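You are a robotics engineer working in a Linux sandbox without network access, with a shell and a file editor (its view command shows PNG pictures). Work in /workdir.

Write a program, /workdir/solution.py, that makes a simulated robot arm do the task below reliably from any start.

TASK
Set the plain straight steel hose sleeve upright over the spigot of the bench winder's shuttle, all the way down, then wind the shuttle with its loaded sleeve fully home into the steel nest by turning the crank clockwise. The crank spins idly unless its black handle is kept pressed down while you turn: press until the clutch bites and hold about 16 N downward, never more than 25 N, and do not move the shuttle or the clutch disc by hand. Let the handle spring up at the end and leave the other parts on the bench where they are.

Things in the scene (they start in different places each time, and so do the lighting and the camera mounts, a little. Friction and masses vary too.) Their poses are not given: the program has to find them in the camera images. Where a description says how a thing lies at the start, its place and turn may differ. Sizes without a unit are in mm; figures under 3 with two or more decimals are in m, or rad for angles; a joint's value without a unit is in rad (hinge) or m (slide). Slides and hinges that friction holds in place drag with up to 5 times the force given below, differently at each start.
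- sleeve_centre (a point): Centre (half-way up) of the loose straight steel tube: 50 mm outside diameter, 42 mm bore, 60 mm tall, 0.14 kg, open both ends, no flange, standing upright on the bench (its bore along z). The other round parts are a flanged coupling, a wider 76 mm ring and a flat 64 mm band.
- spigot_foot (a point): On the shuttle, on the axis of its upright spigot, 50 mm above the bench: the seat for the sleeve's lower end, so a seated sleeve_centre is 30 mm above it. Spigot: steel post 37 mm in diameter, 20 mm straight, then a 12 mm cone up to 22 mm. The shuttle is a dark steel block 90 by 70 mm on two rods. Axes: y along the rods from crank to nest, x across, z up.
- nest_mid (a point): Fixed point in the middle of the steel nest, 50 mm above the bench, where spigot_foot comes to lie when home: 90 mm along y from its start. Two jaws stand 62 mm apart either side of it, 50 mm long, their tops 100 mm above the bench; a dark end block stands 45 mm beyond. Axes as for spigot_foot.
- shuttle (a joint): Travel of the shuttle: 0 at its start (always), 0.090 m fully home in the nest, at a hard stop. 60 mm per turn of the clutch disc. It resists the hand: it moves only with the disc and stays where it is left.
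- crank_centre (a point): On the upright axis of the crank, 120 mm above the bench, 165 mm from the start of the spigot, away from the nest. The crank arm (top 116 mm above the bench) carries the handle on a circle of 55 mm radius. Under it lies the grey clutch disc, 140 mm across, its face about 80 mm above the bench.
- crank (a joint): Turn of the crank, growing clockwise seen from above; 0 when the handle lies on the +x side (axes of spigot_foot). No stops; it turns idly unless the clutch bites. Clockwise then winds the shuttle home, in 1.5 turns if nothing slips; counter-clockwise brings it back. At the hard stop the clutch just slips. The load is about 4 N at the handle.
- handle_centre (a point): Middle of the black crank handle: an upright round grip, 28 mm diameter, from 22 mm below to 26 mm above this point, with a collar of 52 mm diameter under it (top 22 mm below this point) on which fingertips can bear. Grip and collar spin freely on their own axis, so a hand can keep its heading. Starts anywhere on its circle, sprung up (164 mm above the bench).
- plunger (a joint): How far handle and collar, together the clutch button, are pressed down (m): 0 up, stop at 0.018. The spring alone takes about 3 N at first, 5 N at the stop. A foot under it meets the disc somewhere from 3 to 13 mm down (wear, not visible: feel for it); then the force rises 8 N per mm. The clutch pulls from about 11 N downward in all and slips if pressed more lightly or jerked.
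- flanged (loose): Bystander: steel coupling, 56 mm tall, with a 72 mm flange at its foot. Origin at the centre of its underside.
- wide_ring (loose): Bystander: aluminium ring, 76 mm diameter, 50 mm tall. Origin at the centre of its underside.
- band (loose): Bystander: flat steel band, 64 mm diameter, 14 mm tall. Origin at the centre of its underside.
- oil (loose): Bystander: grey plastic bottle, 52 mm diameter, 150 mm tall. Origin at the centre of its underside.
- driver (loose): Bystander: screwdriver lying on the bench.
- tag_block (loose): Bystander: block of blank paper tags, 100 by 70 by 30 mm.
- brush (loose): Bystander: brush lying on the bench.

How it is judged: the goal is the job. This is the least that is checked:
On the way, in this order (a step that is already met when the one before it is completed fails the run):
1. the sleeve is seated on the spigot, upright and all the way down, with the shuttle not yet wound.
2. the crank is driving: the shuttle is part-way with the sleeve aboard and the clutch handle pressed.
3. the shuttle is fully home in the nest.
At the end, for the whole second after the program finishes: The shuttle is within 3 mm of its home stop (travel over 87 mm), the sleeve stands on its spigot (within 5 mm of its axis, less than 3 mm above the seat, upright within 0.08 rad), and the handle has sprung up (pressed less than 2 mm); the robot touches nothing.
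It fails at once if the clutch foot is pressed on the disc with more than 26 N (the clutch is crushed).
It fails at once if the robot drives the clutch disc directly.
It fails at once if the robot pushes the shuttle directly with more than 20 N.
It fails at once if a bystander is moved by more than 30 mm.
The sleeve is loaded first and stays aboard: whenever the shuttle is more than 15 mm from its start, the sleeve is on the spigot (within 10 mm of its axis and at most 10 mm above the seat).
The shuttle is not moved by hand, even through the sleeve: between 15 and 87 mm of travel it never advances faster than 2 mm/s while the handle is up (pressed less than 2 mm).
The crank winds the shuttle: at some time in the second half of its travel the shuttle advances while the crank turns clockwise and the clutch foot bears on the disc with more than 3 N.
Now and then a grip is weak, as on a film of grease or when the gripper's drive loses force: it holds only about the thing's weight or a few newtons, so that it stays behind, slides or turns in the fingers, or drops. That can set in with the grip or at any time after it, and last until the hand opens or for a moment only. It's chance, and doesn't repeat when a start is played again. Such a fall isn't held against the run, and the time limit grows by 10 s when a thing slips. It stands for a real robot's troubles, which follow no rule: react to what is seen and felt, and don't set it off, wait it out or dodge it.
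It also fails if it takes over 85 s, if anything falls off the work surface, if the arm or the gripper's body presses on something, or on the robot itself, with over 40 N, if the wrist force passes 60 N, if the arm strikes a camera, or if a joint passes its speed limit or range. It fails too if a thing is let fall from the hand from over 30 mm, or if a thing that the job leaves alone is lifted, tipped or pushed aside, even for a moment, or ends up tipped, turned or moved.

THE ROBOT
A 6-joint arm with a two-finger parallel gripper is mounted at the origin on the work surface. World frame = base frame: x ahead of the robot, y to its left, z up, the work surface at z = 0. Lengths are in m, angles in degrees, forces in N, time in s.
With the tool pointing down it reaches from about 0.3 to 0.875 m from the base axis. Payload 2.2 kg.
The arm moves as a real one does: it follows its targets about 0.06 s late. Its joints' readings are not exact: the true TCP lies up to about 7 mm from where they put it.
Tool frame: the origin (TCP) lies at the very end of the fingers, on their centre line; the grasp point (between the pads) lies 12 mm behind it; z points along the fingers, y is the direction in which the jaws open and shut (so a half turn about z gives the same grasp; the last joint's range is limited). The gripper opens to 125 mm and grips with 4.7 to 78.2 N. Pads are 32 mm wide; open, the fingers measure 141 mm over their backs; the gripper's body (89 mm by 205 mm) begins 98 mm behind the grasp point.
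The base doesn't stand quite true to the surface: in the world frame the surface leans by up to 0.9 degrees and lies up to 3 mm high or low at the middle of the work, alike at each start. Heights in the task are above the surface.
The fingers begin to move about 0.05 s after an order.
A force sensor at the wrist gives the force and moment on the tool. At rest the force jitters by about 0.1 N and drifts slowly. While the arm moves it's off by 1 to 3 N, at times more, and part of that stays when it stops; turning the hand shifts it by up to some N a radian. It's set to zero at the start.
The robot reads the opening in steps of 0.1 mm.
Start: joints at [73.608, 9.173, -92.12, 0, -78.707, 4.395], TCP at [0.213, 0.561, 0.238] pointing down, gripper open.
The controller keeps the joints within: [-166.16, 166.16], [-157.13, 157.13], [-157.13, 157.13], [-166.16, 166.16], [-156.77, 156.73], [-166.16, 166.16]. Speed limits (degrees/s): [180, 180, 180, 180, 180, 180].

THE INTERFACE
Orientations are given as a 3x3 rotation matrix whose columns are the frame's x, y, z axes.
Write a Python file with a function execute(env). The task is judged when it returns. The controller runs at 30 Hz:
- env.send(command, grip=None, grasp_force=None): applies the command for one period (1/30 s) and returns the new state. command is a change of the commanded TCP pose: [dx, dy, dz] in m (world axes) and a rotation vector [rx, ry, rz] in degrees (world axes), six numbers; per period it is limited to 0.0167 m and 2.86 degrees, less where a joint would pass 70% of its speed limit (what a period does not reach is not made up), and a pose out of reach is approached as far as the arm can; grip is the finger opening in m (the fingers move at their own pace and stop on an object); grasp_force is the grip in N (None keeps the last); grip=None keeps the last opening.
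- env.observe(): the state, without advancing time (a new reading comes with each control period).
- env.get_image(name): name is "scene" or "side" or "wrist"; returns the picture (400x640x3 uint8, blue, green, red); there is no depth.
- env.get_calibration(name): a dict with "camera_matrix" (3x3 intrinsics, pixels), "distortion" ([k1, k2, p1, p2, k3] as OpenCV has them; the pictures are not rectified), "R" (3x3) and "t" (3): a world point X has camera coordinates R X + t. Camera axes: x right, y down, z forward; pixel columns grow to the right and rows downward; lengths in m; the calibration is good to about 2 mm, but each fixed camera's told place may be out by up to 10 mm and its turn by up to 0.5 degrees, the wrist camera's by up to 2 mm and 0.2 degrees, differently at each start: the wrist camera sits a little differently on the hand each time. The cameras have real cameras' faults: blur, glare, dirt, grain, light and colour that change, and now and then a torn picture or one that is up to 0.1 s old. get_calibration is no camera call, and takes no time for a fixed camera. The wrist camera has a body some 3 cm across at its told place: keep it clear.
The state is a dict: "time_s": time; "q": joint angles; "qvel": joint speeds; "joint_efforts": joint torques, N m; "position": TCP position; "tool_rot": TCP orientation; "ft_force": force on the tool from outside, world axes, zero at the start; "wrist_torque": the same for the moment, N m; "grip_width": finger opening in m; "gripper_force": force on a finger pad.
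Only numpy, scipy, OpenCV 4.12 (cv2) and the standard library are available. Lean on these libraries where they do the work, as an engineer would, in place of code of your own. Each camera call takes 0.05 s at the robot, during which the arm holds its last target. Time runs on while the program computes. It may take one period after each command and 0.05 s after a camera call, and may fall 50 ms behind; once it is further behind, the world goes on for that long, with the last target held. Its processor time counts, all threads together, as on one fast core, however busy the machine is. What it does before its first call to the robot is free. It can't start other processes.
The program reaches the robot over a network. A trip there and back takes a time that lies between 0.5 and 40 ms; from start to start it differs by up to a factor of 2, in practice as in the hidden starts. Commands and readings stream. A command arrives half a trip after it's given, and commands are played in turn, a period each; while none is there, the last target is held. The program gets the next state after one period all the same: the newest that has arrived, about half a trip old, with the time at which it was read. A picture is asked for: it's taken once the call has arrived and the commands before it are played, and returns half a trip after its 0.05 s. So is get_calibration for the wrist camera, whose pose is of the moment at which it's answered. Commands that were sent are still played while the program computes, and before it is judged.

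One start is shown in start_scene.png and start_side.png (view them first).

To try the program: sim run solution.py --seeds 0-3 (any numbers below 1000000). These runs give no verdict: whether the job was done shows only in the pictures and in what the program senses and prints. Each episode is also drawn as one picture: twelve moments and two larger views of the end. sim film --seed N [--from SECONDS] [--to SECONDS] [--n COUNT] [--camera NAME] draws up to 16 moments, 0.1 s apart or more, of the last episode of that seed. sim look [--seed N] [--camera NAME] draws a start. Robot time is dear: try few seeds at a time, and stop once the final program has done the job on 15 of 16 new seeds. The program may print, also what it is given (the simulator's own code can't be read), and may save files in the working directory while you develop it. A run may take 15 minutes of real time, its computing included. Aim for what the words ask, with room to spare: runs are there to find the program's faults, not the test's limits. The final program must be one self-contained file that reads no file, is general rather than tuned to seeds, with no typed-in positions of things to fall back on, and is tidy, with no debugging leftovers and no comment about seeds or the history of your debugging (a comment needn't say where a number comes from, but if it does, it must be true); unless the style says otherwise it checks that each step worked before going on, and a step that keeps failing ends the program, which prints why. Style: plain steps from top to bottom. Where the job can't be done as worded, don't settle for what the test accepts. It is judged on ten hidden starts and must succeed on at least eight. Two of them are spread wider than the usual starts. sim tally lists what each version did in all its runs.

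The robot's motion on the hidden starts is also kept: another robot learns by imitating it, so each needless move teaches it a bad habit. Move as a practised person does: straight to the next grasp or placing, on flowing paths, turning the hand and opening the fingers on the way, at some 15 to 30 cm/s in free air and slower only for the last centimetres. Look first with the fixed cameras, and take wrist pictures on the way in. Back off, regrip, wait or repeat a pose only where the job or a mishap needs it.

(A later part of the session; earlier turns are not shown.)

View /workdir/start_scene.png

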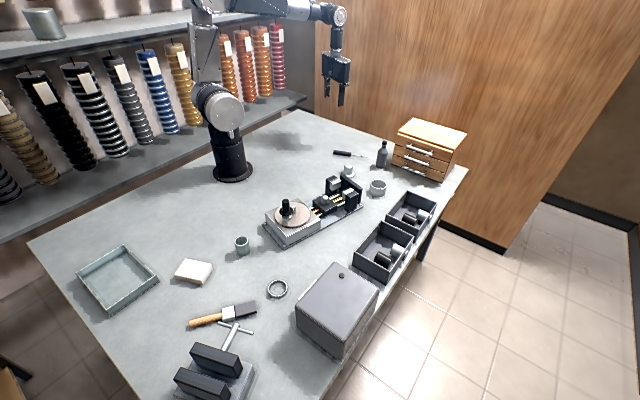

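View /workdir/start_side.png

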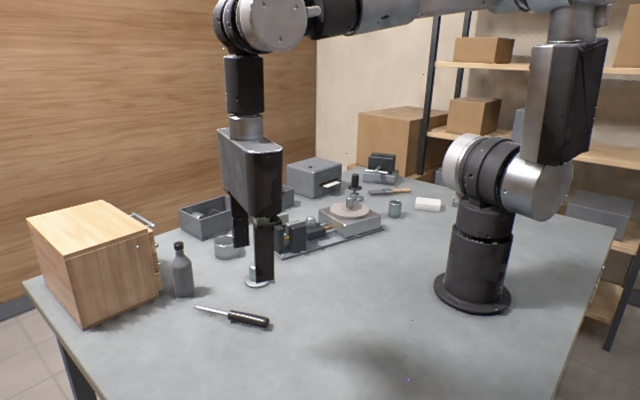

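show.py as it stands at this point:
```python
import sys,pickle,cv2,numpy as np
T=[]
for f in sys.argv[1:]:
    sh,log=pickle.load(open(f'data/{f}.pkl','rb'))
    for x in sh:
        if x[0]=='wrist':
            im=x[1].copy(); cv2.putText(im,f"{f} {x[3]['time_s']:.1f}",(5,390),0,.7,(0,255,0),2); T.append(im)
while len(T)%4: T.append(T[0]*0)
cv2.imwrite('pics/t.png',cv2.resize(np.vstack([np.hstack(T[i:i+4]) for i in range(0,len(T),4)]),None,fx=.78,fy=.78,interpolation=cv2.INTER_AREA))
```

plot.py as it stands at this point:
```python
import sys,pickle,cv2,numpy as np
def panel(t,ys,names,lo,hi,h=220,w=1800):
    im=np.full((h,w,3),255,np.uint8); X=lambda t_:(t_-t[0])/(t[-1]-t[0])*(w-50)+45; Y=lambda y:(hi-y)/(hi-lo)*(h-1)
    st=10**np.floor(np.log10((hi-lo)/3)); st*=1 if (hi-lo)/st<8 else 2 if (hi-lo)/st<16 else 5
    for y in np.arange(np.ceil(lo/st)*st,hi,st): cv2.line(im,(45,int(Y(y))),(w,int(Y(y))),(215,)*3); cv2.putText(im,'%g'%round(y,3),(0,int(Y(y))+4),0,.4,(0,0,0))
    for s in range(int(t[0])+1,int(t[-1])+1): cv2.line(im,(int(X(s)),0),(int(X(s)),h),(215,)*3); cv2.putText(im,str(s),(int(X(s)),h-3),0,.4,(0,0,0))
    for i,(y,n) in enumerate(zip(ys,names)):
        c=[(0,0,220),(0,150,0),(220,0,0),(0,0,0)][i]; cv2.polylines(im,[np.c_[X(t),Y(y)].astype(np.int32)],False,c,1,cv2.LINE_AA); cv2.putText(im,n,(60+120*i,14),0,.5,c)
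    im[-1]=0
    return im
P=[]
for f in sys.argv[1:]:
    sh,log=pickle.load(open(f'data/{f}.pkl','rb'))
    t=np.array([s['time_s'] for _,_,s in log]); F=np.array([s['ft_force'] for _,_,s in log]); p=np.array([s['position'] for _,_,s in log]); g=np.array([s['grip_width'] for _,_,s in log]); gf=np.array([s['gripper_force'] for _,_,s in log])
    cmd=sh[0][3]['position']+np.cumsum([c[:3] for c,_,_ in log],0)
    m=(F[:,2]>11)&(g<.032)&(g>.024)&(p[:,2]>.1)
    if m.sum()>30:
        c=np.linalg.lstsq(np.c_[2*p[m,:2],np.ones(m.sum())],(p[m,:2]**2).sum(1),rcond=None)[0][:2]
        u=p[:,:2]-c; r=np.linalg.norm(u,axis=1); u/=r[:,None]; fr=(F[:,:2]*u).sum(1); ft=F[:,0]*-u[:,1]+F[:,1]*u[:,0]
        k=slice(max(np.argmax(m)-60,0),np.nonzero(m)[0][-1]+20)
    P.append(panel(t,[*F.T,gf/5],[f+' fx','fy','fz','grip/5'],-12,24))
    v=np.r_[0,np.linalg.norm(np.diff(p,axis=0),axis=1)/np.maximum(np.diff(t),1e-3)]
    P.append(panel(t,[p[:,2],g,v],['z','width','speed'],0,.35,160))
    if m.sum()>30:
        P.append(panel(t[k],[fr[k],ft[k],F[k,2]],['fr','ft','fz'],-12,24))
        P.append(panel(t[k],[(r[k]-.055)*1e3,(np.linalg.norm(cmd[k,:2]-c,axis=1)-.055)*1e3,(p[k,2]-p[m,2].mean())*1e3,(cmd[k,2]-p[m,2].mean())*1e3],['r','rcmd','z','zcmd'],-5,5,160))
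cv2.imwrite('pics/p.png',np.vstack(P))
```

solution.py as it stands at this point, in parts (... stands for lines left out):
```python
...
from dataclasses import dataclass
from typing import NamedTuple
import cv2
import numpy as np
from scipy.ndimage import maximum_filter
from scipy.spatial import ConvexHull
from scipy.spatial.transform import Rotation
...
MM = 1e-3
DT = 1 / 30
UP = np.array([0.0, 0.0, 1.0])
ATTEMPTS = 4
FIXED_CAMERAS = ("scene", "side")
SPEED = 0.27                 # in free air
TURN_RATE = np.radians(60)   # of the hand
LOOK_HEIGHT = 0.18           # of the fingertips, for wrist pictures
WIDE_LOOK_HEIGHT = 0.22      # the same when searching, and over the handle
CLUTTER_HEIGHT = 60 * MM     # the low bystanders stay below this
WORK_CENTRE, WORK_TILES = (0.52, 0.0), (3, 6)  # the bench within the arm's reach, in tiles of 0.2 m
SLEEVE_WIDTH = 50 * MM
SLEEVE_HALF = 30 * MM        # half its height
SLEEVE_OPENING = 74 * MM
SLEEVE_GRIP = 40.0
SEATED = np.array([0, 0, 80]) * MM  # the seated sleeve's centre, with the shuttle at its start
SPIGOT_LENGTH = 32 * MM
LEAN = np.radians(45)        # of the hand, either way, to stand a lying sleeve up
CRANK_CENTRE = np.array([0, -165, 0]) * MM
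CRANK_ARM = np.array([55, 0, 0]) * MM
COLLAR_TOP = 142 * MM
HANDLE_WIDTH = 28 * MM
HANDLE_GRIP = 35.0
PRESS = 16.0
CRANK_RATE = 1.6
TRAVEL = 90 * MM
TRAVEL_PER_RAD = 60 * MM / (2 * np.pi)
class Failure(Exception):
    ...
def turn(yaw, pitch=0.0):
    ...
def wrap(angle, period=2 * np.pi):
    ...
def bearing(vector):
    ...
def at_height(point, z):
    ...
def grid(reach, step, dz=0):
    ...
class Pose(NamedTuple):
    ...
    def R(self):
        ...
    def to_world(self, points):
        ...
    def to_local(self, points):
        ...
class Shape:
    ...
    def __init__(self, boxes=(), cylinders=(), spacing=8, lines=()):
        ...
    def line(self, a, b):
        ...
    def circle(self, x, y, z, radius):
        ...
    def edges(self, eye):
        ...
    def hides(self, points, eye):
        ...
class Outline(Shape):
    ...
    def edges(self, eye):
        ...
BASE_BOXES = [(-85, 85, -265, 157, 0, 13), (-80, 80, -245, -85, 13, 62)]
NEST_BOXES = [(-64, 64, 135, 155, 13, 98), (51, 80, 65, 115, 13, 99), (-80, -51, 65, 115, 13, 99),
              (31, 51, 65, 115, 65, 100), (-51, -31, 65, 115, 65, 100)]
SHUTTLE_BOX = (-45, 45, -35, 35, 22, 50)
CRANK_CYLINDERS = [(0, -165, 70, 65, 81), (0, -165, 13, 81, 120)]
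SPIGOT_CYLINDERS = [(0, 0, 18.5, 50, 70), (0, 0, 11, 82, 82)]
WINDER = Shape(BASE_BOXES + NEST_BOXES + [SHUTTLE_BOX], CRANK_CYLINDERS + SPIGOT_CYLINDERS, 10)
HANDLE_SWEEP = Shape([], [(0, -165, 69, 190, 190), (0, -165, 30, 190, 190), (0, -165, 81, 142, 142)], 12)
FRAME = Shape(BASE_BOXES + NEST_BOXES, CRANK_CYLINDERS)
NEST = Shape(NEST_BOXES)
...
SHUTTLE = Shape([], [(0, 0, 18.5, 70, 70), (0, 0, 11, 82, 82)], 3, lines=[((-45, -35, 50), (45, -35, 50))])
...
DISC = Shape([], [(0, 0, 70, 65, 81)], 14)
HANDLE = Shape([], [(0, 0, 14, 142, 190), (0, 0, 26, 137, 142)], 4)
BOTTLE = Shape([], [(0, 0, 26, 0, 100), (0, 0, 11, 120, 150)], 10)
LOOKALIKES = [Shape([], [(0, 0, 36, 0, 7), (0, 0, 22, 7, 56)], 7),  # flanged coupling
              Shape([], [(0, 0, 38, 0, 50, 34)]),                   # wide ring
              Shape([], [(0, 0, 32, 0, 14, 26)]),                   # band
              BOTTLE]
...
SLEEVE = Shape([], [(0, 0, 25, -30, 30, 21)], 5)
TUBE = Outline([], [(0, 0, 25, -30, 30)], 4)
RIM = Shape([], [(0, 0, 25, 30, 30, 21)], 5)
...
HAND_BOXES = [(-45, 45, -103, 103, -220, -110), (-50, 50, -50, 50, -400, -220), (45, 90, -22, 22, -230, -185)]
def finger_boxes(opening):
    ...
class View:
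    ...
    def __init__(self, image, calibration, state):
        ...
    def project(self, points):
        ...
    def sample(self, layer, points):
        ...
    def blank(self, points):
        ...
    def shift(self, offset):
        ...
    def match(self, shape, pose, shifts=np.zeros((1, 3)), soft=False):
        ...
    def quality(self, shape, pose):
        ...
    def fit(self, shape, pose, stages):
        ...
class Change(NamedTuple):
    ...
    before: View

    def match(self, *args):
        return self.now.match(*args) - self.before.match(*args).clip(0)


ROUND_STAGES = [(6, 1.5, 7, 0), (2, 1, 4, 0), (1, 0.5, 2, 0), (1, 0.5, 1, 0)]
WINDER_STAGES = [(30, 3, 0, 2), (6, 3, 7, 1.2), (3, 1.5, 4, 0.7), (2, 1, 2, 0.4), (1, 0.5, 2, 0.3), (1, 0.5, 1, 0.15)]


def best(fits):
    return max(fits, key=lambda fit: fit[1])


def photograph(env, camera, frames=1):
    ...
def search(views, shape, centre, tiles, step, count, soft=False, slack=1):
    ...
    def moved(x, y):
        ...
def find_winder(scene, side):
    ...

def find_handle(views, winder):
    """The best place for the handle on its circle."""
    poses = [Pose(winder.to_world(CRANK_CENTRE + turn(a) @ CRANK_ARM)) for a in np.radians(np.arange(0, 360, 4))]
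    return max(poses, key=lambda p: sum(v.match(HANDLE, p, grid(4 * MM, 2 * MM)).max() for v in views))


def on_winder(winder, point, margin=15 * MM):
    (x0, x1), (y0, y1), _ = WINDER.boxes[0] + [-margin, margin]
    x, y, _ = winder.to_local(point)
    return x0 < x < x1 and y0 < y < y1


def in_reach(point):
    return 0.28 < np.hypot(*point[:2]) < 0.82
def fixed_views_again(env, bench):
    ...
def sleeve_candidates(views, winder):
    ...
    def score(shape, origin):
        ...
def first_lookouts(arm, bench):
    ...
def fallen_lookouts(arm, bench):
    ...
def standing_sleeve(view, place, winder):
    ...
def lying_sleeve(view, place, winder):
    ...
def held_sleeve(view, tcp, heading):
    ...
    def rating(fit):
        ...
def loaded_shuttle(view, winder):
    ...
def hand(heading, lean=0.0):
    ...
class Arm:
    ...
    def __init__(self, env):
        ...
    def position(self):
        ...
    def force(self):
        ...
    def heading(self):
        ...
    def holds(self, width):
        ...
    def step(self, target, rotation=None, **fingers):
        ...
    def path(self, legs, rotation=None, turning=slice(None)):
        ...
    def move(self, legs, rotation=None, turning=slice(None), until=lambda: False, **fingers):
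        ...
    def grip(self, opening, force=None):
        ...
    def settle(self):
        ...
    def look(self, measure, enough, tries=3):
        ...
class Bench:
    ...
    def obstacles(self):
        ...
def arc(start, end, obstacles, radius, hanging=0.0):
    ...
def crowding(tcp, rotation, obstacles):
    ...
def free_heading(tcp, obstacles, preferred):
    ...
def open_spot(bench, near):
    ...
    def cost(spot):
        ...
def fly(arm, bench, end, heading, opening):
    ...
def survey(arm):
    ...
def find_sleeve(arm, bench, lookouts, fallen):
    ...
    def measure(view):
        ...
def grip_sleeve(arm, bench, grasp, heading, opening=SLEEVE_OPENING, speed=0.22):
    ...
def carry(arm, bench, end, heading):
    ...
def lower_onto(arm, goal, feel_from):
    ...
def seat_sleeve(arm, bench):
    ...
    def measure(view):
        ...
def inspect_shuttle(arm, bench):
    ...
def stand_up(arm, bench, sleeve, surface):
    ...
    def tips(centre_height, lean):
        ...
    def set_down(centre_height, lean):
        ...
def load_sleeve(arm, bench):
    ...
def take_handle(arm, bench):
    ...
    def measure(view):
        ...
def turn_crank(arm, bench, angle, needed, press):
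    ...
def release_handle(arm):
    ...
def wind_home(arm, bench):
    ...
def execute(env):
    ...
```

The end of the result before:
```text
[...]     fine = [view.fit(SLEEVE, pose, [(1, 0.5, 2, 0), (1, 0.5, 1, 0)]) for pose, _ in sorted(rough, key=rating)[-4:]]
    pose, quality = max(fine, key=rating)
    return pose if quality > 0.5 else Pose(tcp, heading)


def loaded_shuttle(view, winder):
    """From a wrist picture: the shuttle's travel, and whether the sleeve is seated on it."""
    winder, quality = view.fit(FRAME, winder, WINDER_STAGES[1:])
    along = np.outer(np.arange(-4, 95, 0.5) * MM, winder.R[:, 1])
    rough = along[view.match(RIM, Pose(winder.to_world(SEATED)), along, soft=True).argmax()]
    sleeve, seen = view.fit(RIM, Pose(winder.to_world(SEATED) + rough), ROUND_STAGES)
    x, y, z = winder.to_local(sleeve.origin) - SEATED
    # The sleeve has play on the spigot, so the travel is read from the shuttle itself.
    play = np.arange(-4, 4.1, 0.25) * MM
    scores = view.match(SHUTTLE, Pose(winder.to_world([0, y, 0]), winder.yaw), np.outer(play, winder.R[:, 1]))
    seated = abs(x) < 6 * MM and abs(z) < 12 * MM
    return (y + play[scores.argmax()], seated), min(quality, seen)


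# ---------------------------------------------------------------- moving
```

```bash
cd /workdir; python3 - <<'E'
s=open('work.py').read()
def rep(a,b):
    global s
    assert s.count(a)==1,(s.count(a),a); s=s.replace(a,b)
rep("WINDER_STAGES = [(30, 3, 0, 2)","WINDER_STAGES = [(42, 3, 0, 2)")
rep('''def on_winder(winder, point, margin=15 * MM):
''','''def on_winder(winder, point, margin=15 * MM):
    """Whether point is over the winder's base plate, widened by margin."""
''')
open('work.py','w').write(s)
open('solution.py','w').write(''.join(l for l in s.splitlines(True) if '#DBG' not in l))
E
awk 'length>120' solution.py; md5sum solution.py; sim run solution.py --seeds 300-307 | grep -v -e printed | sed 's/peaks .*: {/{/'
```

```bash
cd /workdir; sim run solution.py --seeds 308-315 | grep -v -e printed | sed 's/peaks .*: {/{/'
```

```text
679e01601a02abd2ad49f7531b8e8f2a  solution.py
seed 300: ran (22.46 s, 0.59 s of it while the program computed)
  {'wrist_N': 18.97, 'joint_speed': 0.22}
    Done: the sleeve is on the spigot and the shuttle is home, at 89.9 mm.
seed 301: ran (25.25 s, 0.45 s of it while the program computed)
  {'wrist_N': 19.66, 'joint_speed': 0.3}
    Done: the sleeve is on the spigot and the shuttle is home, at 90.7 mm.
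seed 302: ran (21.35 s, 0.47 s of it while the program computed)
  {'wrist_N': 19.6, 'joint_speed': 0.3}
    Done: the sleeve is on the spigot and the shuttle is home, at 90.5 mm.
seed 303: ran (22.71 s, 0.47 s of it while the program computed)
  {'wrist_N': 19.82, 'joint_speed': 0.19}
    Done: the sleeve is on the spigot and the shuttle is home, at 91.4 mm.
seed 304: ran (24.82 s, 0.42 s of it while the program computed)
  {'wrist_N': 20.01, 'joint_speed': 0.3}
    Done: the sleeve is on the spigot and the shuttle is home, at 89.7 mm.
seed 305: ran (21.34 s, 0.57 s of it while the program computed)
  {'wrist_N': 19.37, 'joint_speed': 0.25}
    Done: the sleeve is on the spigot and the shuttle is home, at 90.6 mm.
seed 306: ran (22.11 s, 0.39 s of it while the program computed)
  {'wrist_N': 21.26, 'joint_speed': 0.26}
    Done: the sleeve is on the spigot and the shuttle is home, at 90.1 mm.
seed 307: ran (24.58 s, 0.47 s of it while the program computed)
  {'wrist_N': 19.67, 'joint_speed': 0.33}
    Done: the sleeve is on the spigot and the shuttle is home, at 90.1 mm.
seed 300 drawn, picture: /workdir/pics/film_79_300.png
seed 301 drawn, picture: /workdir/pics/film_79_301.png
seed 302 drawn, picture: /workdir/pics/film_79_302.png
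seed 303 drawn, picture: /workdir/pics/film_79_303.png
seed 304 drawn, picture: /workdir/pics/film_79_304.png
seed 305 drawn, picture: /workdir/pics/film_79_305.png
seed 306 drawn, picture: /workdir/pics/film_79_306.png
seed 307 drawn, picture: /workdir/pics/film_79_307.png
8 run
```

```text
seed 308: ran (21.97 s, 0.45 s of it while the program computed)
  {'wrist_N': 21.68, 'joint_speed': 0.23}
    Done: the sleeve is on the spigot and the shuttle is home, at 88.9 mm.
seed 309: ran (23.04 s, 0.44 s of it while the program computed)
  {'wrist_N': 19.44, 'joint_speed': 0.27}
    Done: the sleeve is on the spigot and the shuttle is home, at 90.3 mm.
seed 310: ran (22.12 s, 0.56 s of it while the program computed)
  {'wrist_N': 19.74, 'joint_speed': 0.29}
    Done: the sleeve is on the spigot and the shuttle is home, at 90.6 mm.
seed 311: ran (21.22 s, 0.47 s of it while the program computed)
  {'wrist_N': 20.4, 'joint_speed': 0.29}
    Done: the sleeve is on the spigot and the shuttle is home, at 90.7 mm.
seed 312: ran (25.57 s, 0.68 s of it while the program computed)
  {'wrist_N': 19.13, 'joint_speed': 0.2}
    Done: the sleeve is on the spigot and the shuttle is home, at 90.1 mm.
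seed 313: ran (25.46 s, 0.41 s of it while the program computed)
  {'wrist_N': 18.93, 'joint_speed': 0.25}
    Done: the sleeve is on the spigot and the shuttle is home, at 89.7 mm.
seed 314: ran (25.98 s, 0.45 s of it while the program computed)
  {'wrist_N': 20.32, 'joint_speed': 0.31}
    Done: the sleeve is on the spigot and the shuttle is home, at 89.8 mm.
seed 315: ran (22.97 s, 0.62 s of it while the program computed)
  {'wrist_N': 18.73, 'joint_speed': 0.27}
    Done: the sleeve is on the spigot and the shuttle is home, at 90.4 mm.
seed 308 drawn, picture: /workdir/pics/film_87_308.png
seed 309 drawn, picture: /workdir/pics/film_87_309.png
seed 310 drawn, picture: /workdir/pics/film_87_310.png
seed 311 drawn, picture: /workdir/pics/film_87_311.png
seed 312 drawn, picture: /workdir/pics/film_87_312.png
seed 313 drawn, picture: /workdir/pics/film_87_313.png
seed 314 drawn, picture: /workdir/pics/film_87_314.png
seed 315 drawn, picture: /workdir/pics/film_87_315.png
8 run
```

```bash
cd /workdir; python3 - <<'E'
import cv2,numpy as np,glob
T=[];U=[]
for s in range(300,316):
    im=cv2.imread(glob.glob(f'pics/film_*_{s}.png')[0]); a=im[675:1075,100:500].copy(); cv2.putText(a,str(s),(5,390),0,.8,(0,255,0),2); T.append(cv2.resize(a,(330,330)))
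    f,l=im[55:185,70:250],im[505:635,970:1150]
    d=cv2.merge([cv2.cvtColor(f,6)]*2+[cv2.cvtColor(l,6)]); U.append(cv2.resize(d,(480,347),interpolation=cv2.INTER_CUBIC))
cv2.imwrite('pics/t.png',np.vstack([np.hstack(T[i:i+4]) for i in range(0,16,4)]))
cv2.imwrite('pics/p.png',np.vstack([np.hstack(U[i:i+4]) for i in range(0,16,4)]))
E
sim tally solution.py | tail -30; grep -n -i -e seed -e DBG -e 'open(' solution.py; md5sum solution.py
```

View /workdir/pics/t.png

View /workdir/pics/p.png

```text
versions 1-3: 20 runs
version 4, dev.py: 2 runs, on seeds 1-2; peak wrist force 33 N, highest fall 0 mm, largest shift of a thing to be left alone 0 mm
version 5, dev.py: 4 runs, on seeds 0,2,6,8; peak wrist force 24 N, highest fall 0 mm, largest shift of a thing to be left alone 0 mm
version 6, dev.py: 8 runs, on seeds 3,9-15; peak wrist force 5 N, highest fall 152 mm, largest shift of a thing to be left alone 0 mm
version 7, dev.py: 6 runs, on seeds 20-25; peak wrist force 25 N, highest fall 0 mm, largest shift of a thing to be left alone 0 mm
version 8, dev.py: 4 runs, on seeds 10-11,13,15; peak wrist force 65 N, highest fall 125 mm, largest shift of a thing to be left alone 0 mm
version 9, dev.py: 4 runs, on seeds 1,9,11,15; peak wrist force 61 N, highest fall 134 mm, largest shift of a thing to be left alone 0 mm
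version 10, dev.py: 4 runs, on seeds 1-4; peak wrist force 22 N, highest fall 94 mm, largest shift of a thing to be left alone 0 mm
version 11, solution.py: 8 runs, on seeds 100-107; peak wrist force 25 N, highest fall 0 mm, largest shift of a thing to be left alone 0 mm
version 12, dev.py: 1 runs, on seeds 103; peak wrist force 3 N, highest fall 0 mm, largest shift of a thing to be left alone 0 mm
version 13, solution.py: 9 runs, on seeds 103,200-207; peak wrist force 25 N, highest fall 0 mm, largest shift of a thing to be left alone 0 mm
version 14, dev.py: 1 runs, on seeds 203; peak wrist force 25 N, highest fall 0 mm, largest shift of a thing to be left alone 0 mm
version 15, solution.py as it stands: 16 runs, on seeds 300-315; peak wrist force 22 N, highest fall 0 mm, largest shift of a thing to be left alone 0 mm
679e01601a02abd2ad49f7531b8e8f2a  solution.py
```

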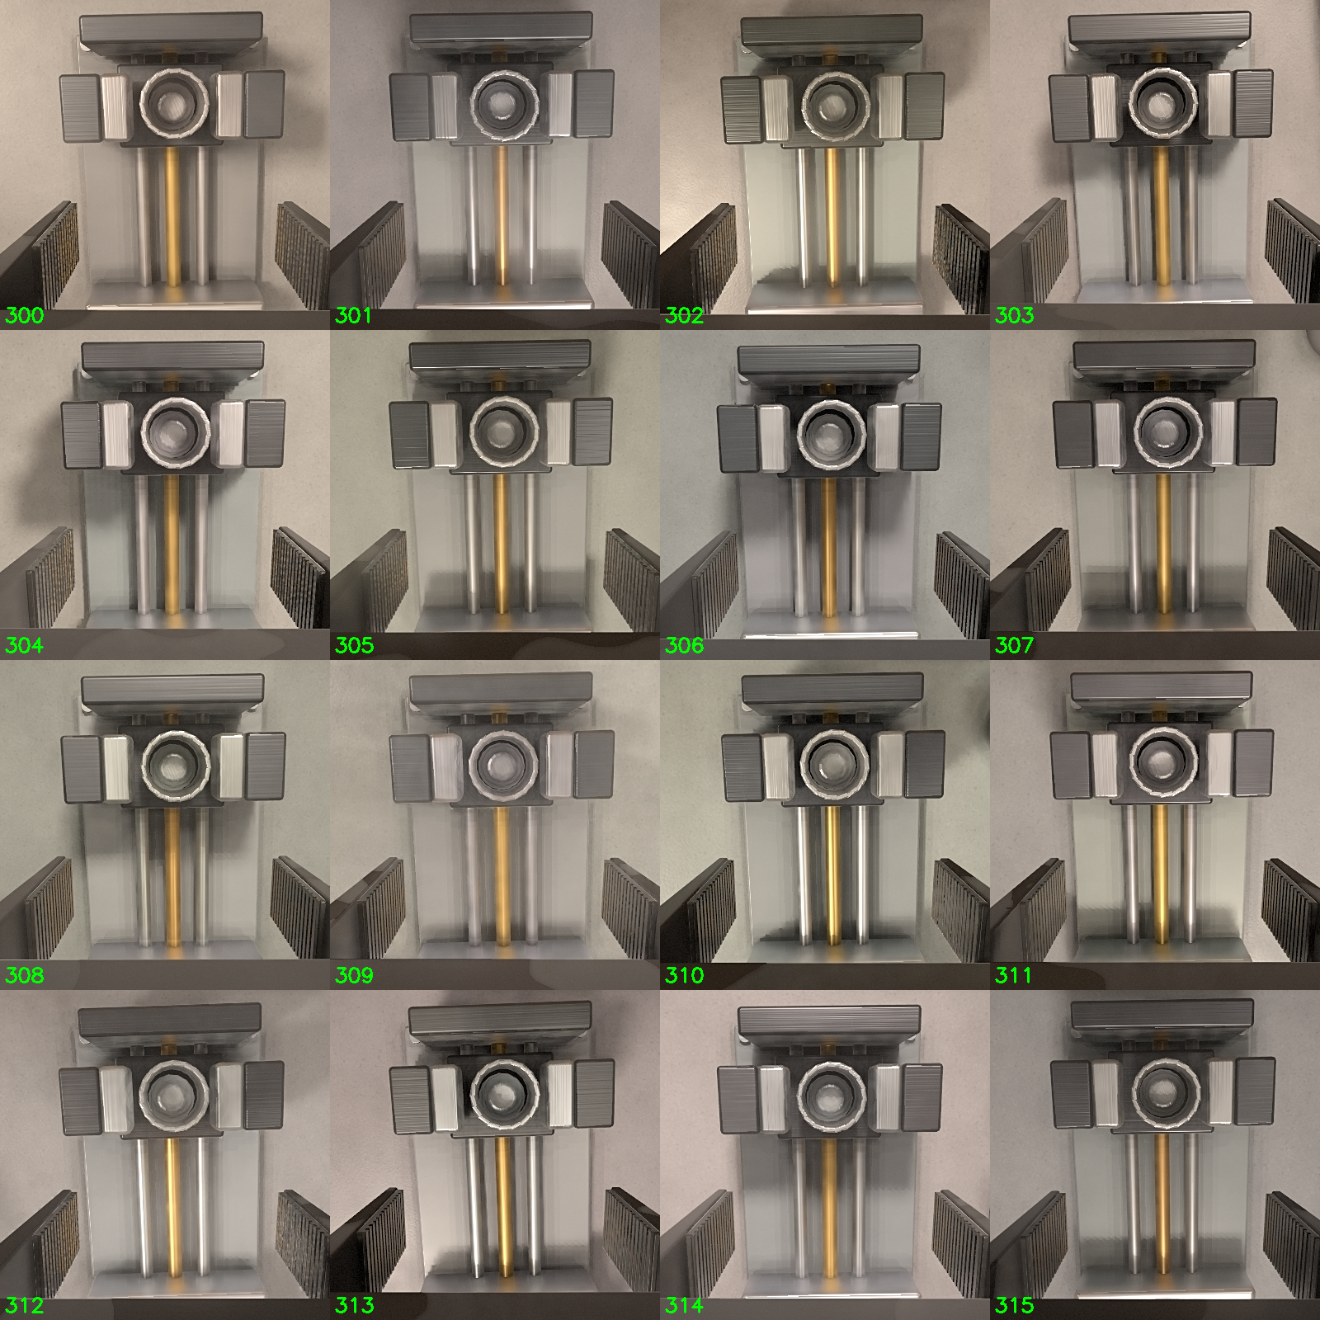

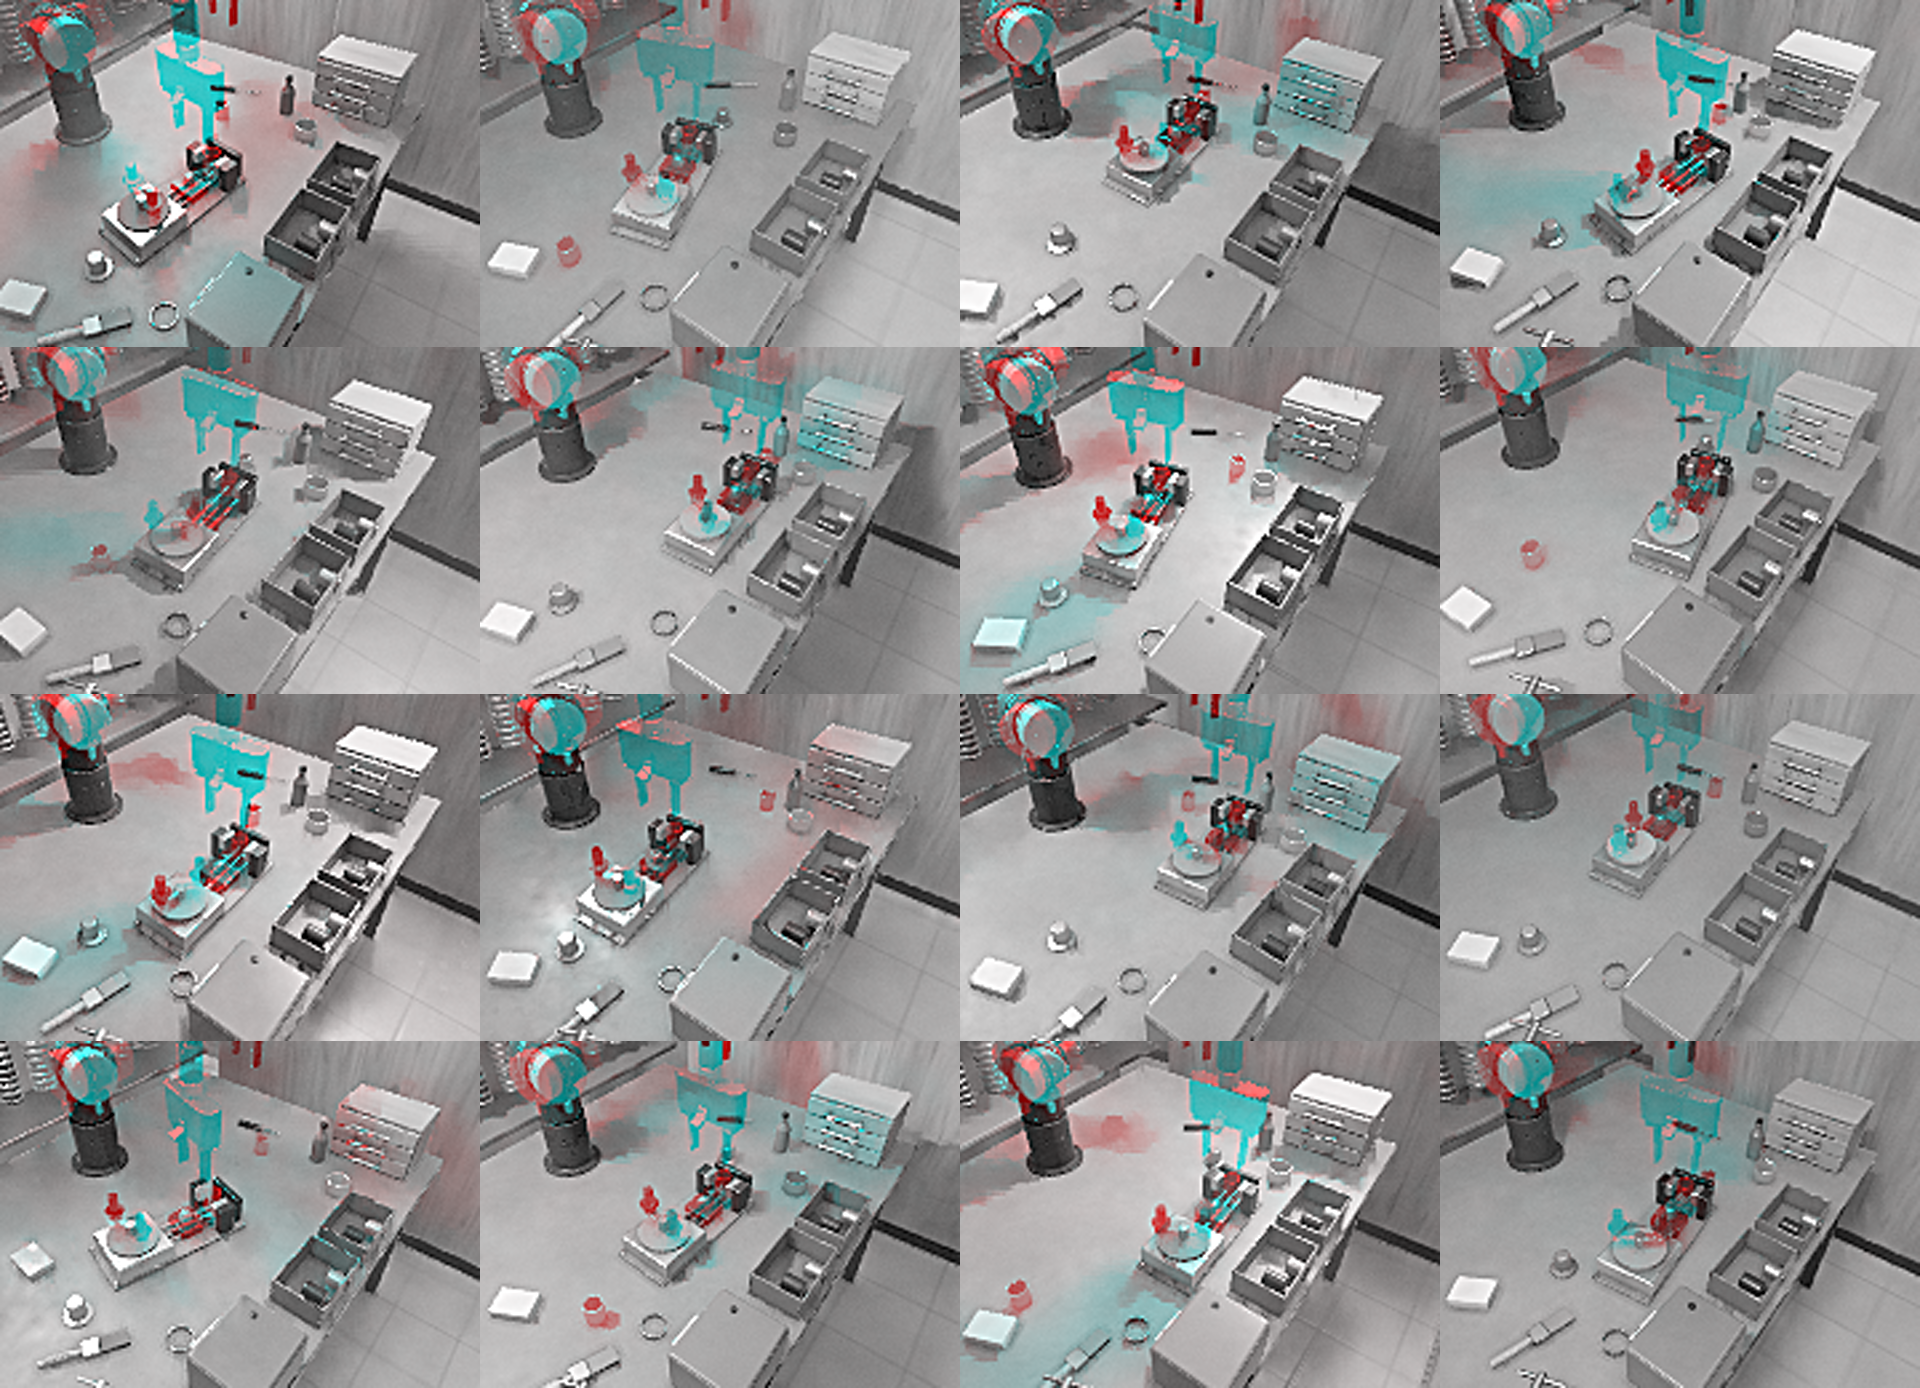

